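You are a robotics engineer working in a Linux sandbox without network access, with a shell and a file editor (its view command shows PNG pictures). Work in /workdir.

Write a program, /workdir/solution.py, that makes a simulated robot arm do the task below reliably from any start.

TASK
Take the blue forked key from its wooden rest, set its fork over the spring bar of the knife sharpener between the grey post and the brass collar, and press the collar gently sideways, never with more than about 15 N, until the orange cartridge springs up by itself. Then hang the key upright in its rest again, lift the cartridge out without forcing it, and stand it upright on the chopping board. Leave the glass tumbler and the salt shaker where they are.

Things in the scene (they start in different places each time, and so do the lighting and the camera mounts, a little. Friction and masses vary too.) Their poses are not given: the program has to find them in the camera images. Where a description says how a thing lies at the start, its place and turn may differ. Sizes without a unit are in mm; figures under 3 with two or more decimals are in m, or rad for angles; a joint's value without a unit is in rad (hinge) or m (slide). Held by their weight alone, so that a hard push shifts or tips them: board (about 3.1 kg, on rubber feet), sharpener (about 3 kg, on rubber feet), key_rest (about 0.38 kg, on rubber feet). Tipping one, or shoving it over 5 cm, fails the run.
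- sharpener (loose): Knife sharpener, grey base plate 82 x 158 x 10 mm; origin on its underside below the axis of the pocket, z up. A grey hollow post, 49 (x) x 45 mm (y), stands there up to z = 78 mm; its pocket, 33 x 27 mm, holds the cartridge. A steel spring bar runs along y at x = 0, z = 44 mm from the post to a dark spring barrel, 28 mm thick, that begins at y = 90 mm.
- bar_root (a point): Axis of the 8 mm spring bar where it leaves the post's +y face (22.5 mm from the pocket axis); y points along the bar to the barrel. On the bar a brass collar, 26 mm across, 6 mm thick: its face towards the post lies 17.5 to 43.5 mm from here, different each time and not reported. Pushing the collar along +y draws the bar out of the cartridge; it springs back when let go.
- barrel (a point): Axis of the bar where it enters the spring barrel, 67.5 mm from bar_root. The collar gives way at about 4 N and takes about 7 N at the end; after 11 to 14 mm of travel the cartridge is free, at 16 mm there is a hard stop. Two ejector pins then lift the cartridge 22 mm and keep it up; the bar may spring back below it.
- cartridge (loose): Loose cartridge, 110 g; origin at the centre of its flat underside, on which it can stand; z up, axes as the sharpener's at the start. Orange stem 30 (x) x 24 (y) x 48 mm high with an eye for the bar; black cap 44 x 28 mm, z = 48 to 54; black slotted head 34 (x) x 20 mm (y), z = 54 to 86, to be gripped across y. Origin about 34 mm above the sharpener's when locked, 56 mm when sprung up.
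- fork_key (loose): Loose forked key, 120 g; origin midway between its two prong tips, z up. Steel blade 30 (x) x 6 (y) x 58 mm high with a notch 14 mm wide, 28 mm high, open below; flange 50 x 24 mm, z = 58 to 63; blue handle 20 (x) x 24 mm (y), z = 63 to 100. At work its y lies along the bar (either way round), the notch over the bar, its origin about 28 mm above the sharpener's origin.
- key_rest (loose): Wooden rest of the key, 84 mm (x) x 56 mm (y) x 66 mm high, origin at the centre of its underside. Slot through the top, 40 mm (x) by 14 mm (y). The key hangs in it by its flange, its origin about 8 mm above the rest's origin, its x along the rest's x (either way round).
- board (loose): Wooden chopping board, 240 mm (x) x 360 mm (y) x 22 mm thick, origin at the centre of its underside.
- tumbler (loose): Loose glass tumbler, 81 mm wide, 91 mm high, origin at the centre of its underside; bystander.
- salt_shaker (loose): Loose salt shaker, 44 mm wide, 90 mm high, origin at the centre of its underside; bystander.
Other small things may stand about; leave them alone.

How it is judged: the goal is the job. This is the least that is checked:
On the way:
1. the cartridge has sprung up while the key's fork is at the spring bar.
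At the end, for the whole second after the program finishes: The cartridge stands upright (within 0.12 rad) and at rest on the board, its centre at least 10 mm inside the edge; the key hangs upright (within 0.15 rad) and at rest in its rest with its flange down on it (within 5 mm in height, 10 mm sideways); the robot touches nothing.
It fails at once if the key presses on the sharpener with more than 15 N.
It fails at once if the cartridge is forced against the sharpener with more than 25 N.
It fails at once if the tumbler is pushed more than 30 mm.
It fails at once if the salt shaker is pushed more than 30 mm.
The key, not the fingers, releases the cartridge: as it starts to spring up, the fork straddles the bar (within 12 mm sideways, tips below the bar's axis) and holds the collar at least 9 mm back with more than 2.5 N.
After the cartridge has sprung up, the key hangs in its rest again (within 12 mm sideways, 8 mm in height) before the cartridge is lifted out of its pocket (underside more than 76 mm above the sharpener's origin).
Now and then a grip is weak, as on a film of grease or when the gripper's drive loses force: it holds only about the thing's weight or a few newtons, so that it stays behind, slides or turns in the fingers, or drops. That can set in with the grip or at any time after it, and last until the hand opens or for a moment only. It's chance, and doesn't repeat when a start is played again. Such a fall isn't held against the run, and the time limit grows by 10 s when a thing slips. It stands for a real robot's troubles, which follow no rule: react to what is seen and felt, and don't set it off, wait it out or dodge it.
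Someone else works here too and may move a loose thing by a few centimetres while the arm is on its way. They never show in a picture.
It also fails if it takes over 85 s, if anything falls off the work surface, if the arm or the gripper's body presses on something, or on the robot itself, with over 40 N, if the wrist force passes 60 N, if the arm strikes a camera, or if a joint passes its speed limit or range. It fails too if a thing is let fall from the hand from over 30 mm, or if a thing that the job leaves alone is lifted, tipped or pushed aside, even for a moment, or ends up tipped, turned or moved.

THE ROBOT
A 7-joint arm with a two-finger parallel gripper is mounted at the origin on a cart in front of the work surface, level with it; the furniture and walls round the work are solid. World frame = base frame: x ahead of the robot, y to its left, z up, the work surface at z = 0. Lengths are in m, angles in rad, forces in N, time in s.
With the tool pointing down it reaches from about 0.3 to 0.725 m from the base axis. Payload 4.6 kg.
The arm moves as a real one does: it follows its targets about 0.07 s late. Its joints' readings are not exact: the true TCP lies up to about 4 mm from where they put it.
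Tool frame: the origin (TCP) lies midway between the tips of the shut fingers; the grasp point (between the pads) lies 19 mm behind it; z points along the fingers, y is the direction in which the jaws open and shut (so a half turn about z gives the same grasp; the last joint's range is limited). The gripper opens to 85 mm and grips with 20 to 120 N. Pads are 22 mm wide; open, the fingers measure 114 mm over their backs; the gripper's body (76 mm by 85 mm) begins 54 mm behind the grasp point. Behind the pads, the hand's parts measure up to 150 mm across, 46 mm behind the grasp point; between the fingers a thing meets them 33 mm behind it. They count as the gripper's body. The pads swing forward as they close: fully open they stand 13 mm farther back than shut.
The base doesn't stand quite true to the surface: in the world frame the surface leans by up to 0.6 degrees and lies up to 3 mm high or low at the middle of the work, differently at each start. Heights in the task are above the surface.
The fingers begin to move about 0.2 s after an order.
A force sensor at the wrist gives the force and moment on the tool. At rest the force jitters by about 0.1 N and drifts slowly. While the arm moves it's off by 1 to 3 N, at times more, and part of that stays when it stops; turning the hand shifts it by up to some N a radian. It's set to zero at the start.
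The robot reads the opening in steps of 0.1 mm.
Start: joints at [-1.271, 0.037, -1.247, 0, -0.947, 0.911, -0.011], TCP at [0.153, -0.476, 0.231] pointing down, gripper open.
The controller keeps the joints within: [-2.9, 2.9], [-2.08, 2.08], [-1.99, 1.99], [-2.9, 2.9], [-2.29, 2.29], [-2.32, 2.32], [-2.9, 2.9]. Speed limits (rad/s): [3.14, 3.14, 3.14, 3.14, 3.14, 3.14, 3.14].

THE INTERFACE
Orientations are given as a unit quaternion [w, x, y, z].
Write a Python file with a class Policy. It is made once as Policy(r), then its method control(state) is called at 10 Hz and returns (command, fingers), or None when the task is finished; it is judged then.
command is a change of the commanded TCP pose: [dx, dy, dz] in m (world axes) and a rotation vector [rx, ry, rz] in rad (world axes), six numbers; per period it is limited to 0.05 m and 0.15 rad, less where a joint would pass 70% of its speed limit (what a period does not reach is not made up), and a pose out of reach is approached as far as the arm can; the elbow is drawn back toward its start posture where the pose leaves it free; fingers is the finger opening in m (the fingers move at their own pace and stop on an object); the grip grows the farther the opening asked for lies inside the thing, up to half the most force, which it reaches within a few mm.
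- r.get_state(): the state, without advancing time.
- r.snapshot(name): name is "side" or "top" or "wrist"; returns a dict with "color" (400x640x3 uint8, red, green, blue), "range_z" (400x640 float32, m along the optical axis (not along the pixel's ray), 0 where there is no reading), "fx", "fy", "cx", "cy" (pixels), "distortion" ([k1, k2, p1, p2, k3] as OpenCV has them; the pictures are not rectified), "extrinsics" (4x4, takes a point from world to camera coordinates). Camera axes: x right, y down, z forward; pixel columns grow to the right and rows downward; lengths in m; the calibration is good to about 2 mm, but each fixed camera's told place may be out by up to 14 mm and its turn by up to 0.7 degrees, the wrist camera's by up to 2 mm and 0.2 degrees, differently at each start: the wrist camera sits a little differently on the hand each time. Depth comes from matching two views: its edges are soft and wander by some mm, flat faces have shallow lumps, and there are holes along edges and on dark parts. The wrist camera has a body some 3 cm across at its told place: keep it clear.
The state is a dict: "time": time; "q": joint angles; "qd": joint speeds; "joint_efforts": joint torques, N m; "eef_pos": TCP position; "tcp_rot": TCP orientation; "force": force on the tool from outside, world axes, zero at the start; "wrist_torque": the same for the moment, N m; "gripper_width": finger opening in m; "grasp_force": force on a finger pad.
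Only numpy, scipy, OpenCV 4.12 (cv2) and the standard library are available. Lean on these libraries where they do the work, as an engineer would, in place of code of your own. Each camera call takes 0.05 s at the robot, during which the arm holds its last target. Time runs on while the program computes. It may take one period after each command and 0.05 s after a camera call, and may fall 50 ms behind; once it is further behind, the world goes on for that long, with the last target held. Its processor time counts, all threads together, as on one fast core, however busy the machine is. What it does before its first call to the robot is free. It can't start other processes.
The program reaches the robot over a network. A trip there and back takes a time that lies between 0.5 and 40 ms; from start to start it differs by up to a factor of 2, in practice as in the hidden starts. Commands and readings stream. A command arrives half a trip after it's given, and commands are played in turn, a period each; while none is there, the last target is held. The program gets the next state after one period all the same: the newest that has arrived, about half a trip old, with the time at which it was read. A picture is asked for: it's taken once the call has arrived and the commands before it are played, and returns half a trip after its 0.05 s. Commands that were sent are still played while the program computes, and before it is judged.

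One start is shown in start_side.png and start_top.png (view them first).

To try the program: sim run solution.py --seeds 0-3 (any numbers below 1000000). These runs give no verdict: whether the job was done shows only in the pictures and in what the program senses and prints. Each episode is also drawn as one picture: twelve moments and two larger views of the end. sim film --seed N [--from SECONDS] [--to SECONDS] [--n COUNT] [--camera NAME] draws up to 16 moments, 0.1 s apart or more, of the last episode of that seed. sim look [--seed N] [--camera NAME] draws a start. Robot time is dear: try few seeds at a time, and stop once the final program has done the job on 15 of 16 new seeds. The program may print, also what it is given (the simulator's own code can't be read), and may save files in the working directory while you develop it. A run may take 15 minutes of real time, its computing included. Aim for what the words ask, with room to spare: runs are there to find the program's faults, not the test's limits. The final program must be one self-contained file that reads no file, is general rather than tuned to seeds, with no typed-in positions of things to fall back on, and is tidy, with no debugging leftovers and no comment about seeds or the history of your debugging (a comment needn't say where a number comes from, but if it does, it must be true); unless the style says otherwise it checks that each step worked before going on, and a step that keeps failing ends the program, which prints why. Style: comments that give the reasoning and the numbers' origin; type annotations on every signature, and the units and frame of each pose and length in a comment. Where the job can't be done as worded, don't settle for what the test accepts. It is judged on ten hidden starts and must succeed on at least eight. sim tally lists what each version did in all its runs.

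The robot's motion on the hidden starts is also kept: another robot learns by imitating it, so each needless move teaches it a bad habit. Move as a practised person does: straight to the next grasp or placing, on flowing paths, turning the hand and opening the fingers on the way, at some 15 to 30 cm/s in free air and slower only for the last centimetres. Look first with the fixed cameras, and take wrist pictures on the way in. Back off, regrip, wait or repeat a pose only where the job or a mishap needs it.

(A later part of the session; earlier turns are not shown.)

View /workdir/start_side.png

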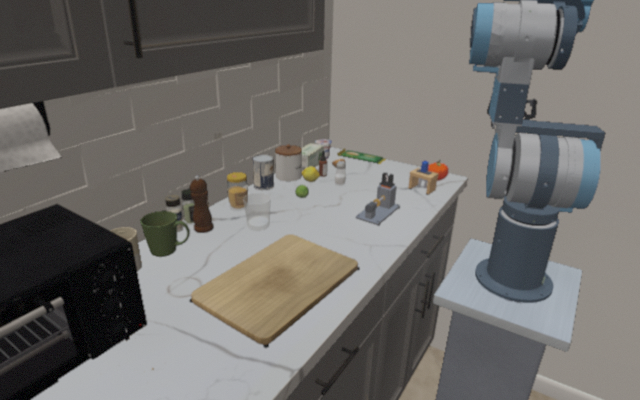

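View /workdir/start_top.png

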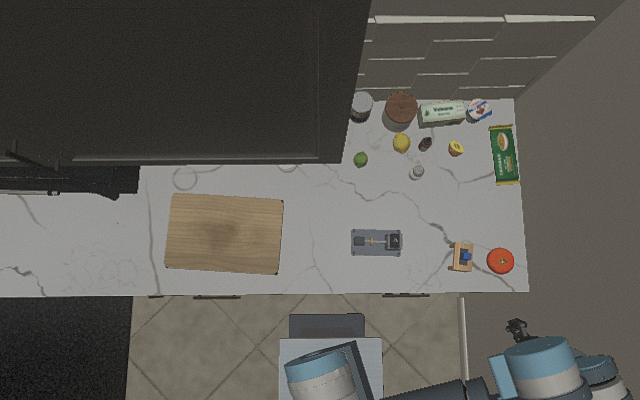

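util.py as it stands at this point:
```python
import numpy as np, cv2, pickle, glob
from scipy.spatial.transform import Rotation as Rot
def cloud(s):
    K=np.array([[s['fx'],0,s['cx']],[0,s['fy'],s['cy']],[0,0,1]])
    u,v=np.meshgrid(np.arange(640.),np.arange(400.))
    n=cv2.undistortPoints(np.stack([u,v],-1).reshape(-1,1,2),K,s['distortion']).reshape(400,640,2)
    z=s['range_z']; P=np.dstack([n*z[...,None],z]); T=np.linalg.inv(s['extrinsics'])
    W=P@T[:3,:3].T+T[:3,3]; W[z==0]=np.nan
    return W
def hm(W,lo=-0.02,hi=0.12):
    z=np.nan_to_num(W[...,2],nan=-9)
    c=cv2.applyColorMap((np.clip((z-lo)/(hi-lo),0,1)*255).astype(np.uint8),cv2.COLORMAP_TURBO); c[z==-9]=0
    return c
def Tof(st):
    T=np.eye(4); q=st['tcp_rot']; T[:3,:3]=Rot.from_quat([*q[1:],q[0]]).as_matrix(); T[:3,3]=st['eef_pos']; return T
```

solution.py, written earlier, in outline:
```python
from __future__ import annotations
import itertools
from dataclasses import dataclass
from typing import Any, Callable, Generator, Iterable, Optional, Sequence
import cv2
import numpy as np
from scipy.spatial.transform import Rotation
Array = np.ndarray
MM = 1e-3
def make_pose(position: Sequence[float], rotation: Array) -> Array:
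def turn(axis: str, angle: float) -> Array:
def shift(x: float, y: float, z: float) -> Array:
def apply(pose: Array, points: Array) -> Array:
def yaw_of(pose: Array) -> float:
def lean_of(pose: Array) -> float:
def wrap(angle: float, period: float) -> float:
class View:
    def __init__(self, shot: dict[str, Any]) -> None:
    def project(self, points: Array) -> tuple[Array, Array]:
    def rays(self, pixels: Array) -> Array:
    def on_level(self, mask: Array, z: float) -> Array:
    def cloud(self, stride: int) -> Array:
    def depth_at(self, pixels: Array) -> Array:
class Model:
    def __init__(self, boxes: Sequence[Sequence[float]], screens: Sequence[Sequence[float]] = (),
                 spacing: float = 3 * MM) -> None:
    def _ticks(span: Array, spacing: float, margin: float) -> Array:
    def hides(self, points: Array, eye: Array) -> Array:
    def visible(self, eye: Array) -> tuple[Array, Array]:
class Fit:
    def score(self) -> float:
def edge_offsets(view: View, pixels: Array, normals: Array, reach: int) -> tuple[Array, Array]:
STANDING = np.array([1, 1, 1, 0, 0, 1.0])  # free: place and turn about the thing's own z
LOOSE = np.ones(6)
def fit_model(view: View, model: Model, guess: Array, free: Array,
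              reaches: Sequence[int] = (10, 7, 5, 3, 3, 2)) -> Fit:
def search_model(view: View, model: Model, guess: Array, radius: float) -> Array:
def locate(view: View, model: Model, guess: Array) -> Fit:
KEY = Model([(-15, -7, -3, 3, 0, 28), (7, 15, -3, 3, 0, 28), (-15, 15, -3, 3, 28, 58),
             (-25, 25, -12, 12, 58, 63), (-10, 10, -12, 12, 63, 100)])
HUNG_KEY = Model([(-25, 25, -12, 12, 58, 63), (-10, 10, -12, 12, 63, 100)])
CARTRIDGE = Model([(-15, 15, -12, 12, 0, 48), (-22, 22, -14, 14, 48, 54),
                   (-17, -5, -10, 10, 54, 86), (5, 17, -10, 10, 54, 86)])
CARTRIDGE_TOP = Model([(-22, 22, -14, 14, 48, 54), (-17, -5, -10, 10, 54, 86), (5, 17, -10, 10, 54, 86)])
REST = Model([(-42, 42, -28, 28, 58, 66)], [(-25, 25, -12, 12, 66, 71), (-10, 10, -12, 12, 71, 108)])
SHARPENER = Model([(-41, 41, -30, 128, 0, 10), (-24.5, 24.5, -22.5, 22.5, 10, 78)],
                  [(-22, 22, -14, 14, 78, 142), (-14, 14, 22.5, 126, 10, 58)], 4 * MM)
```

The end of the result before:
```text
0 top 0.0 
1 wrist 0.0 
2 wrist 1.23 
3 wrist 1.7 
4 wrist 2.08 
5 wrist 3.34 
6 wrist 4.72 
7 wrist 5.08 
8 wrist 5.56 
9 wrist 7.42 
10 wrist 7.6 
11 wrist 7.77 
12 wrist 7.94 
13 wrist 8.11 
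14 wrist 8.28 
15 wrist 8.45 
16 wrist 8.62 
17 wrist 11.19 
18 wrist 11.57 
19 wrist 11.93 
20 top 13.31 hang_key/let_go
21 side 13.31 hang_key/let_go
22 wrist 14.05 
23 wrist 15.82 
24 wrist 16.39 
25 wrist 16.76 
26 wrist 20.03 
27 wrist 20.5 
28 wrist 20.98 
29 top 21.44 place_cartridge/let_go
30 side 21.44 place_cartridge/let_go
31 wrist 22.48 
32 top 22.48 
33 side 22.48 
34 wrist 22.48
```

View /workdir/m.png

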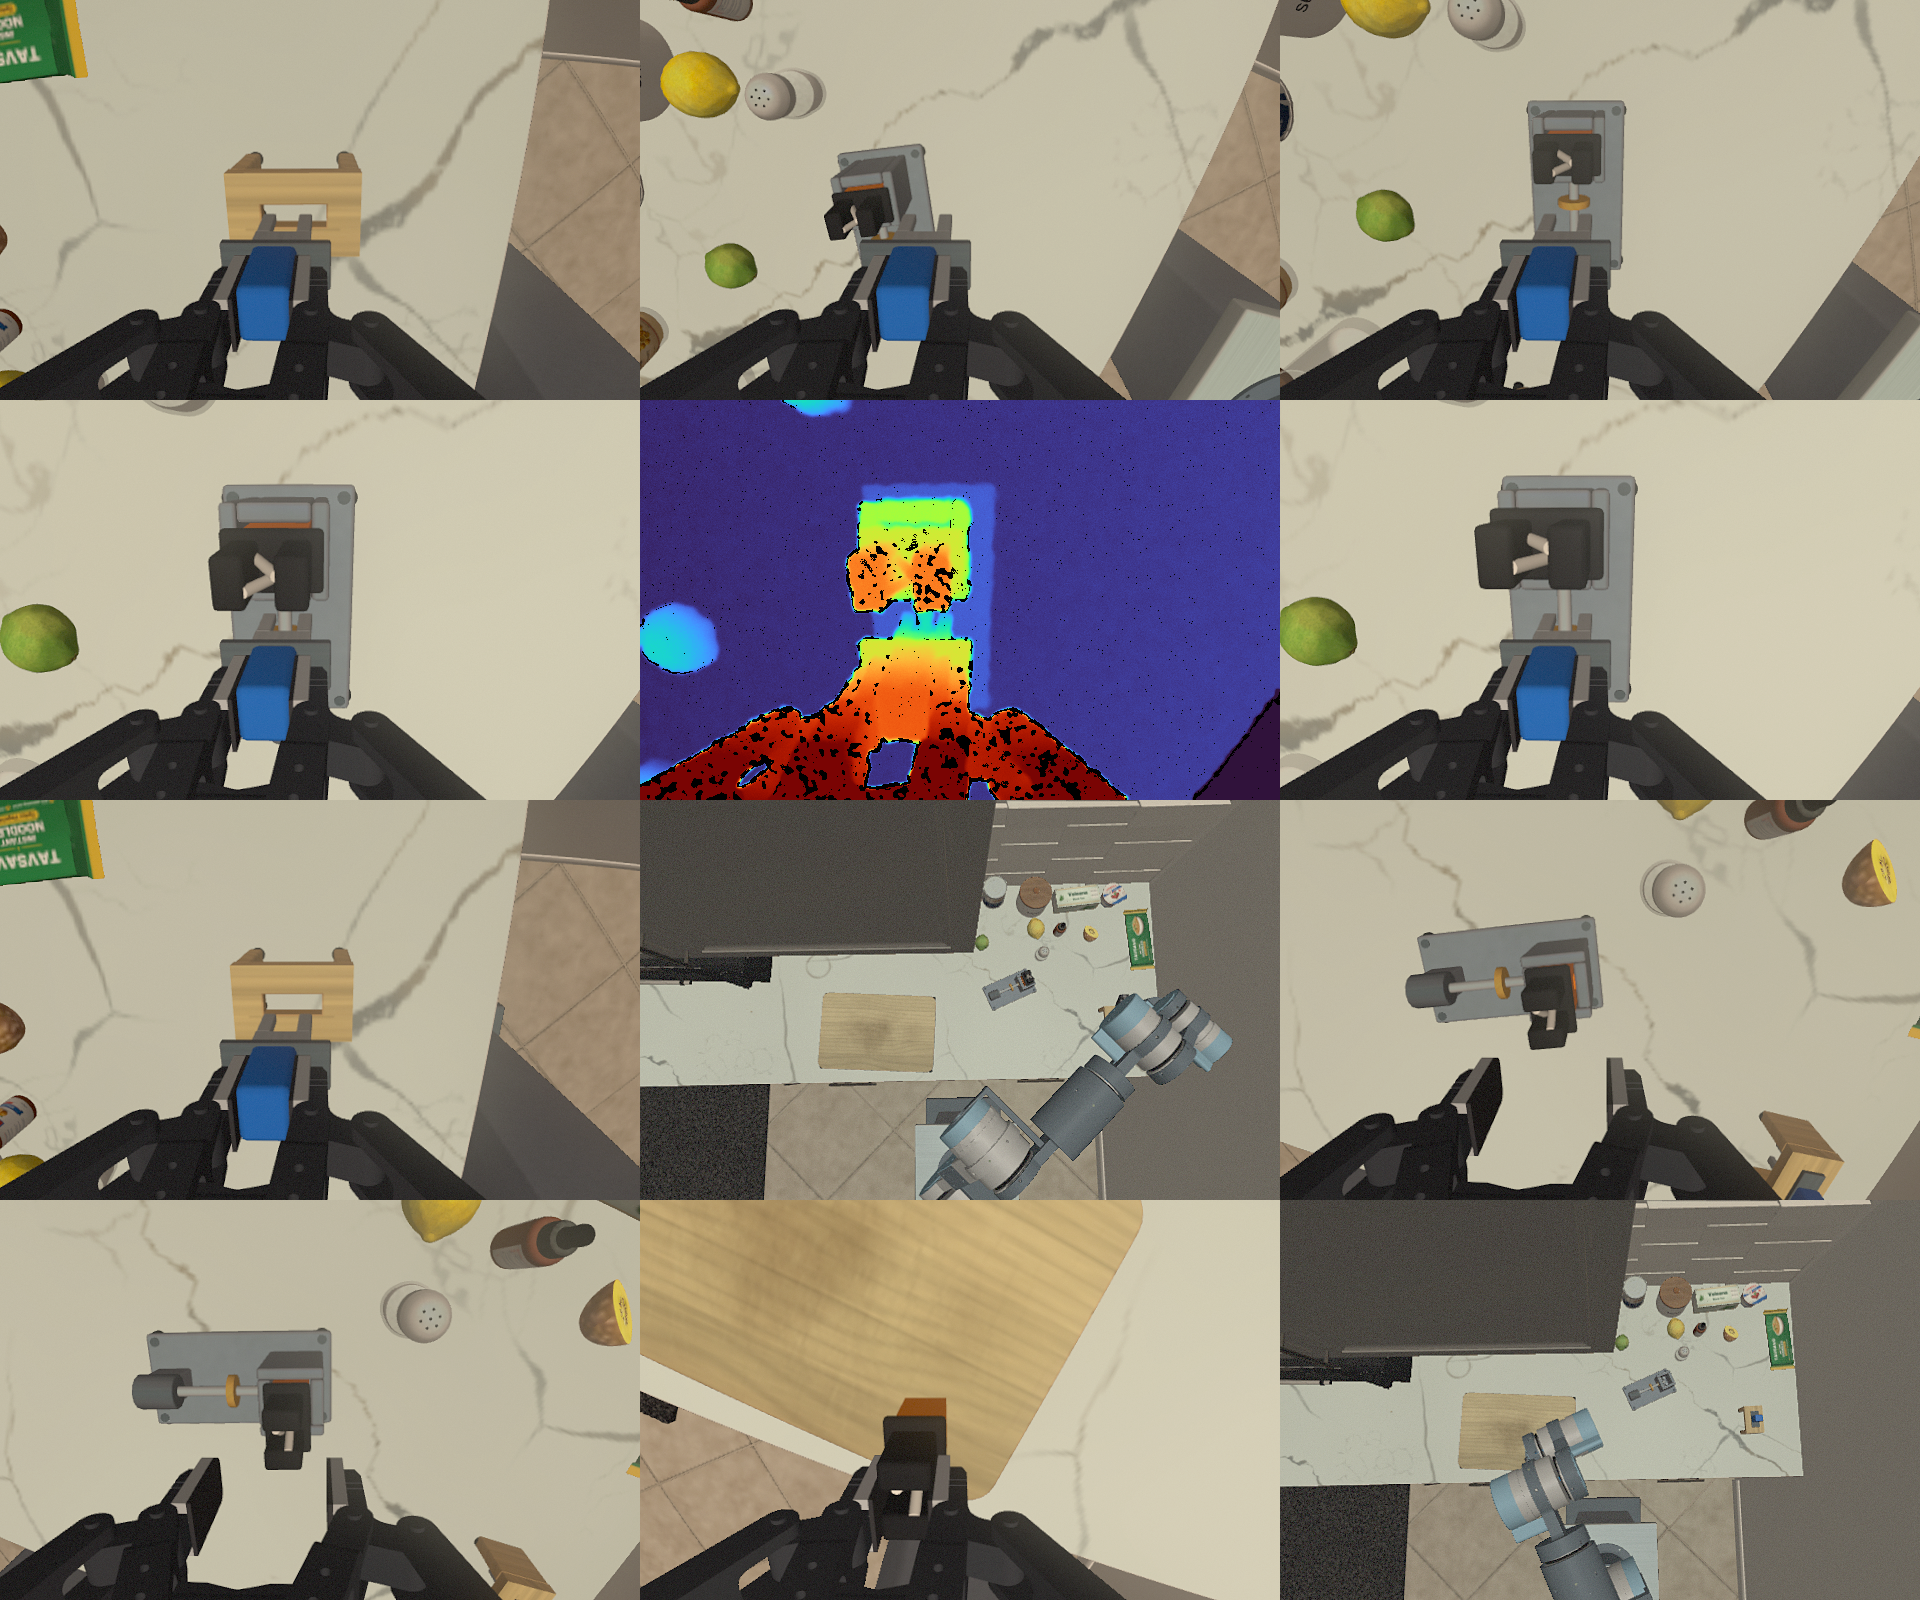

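```bash
cd /workdir; cat > t3.py <<'E'
from solution import *
from util import *
np.set_printoptions(precision=1,suppress=True,linewidth=200)
log,pics=pickle.load(open(sorted(glob.glob('data/run*'))[-1],'rb'))
for p in pics[9:17]:
    v=View(p); W=apply(np.linalg.inv(p['sh']),v.cloud(1)).reshape(-1,3); m=(abs(W[:,0])<17)&(abs(W[:,0])<.017)&(abs(W[:,1])<.01)
    k=np.linalg.inv(p['sh'])@v.pose@np.linalg.inv(p['mount'])@p['grip']
    print(p['t'],np.percentile(W[m,2],[50,80,95])*1000,k[:3,3]*1000, (k[1,3]+.003-.0436)*1000)
for i in (26,27,28):
    v=View(pics[i]); f=fit_model(v,BOARD,pics[31]['board'],LOOSE); print(apply(f.pose,np.array([-.06,-.11,.022]))*1000,np.degrees(lean_of(f.pose)),f.outline,f.faces)
for i in (23,24,25):
    v=View(pics[i]); f=fit_model(v,CARTRIDGE_TOP,pics[i+1]['sh']@shift(0,0,.056),STANDING); print((np.linalg.inv(pics[i+1]['sh'])@f.pose)[:3,3]*1000,f.outline,f.faces)
    f=fit_model(v,SHARPENER,pics[i+1]['sh'],LOOSE); print('  loose',(np.linalg.inv(pics[i+1]['sh'])@f.pose@shift(0,0,.12))[:3,3]*1000,f.pose[:2,2]*57.3,f.outline,f.faces)
im=np.zeros((800,1600,3),np.uint8)
for k,(i,t) in enumerate(((20,13.31),(29,21.44))):
    l=min(log,key=lambda l:abs(l['time']-t)); a=l['q'][0]; print(l['q']*57.3)
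    for j in (i,i+1):
        W=cloud(pics[j]).reshape(-1,3); W=W[(W[:,2]>.2)]; P=(W-l['eef_pos'])@turn('z',a)
        P=P[(P[:,0]>-.3)&(P[:,0]<.12)&(abs(P[:,1])<.25)]
        for q in P:
            c=(0,255,0) if j==i else (0,0,255)
            im[int(130-q[0]*800),int(k*800+200-q[1]*800)]=c
            z=int(790-q[2]*800)
            if z>=0: im[z,int(k*800+650+q[0]*800)]=c
    cv2.circle(im,(k*800+200,130),3,(255,255,255),-1); cv2.circle(im,(k*800+650,790),3,(255,255,255),-1)
cv2.imwrite('m.png',cv2.dilate(im,np.ones((2,2))))
E
python3 t3.py
```

View /workdir/m.png

```text
7.425 [117.8 120.8 121.5] [ 0.4 49.8 28.5] 9.152856804265141
7.6 [116.7 120.7 121.5] [ 0.3 49.9 28.4] 9.330374709906858
7.7667 [118.6 120.9 121.6] [ 0.3 50.7 28.5] 10.055468837712036
7.9417 [119.  120.9 121.7] [ 0.4 51.5 28.5] 10.901773172961384
8.1083 [118.9 121.  121.7] [ 0.4 52.3 28.5] 11.709796033790486
8.2833 [119.7 121.2 121.9] [ 0.4 53.  28.5] 12.378298059185507
8.45 [120.3 122.5 123.2] [ 0.4 53.8 28.5] 13.194019069756042
8.625 [130.9 131.9 132.5] [ 0.4 54.7 28.5] 14.097261506400407
[371.6 169.8  20.2] 0.7770665683709315 0.8225806451612903 0.9907407407407407
[372.7 170.6  20.5] 0.9698910223683279 0.8541666666666666 0.974025974025974
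[372.6 170.6  20.3] 0.772061623995774 0.8666666666666667 0.9862385321100917
[ 1.1 -0.2 56.5] 0.8728813559322034 0.84375
  loose [  1.    0.1 120.1] [0.6 0.3] 0.9878048780487805 0.9759615384615384
[ 1.6 -0.2 56.4] 0.7043478260869566 0.953125
  loose [  0.4  -0.2 119.9] [0.2 0. ] 0.9562043795620438 0.9876543209876543
[ 1.5 -0.4 56.6] 0.7927927927927928 0.9615384615384616
  loose [  0.3  -0.  120. ] [0.2 0.1] 0.9580838323353293 0.9879518072289156
[-45.4  32.9 -57.2   0.  -37.5  52.4  42. ]
[  23.3  -13.6 -103.5    0.   -58.6   30.9   -0.6]
```

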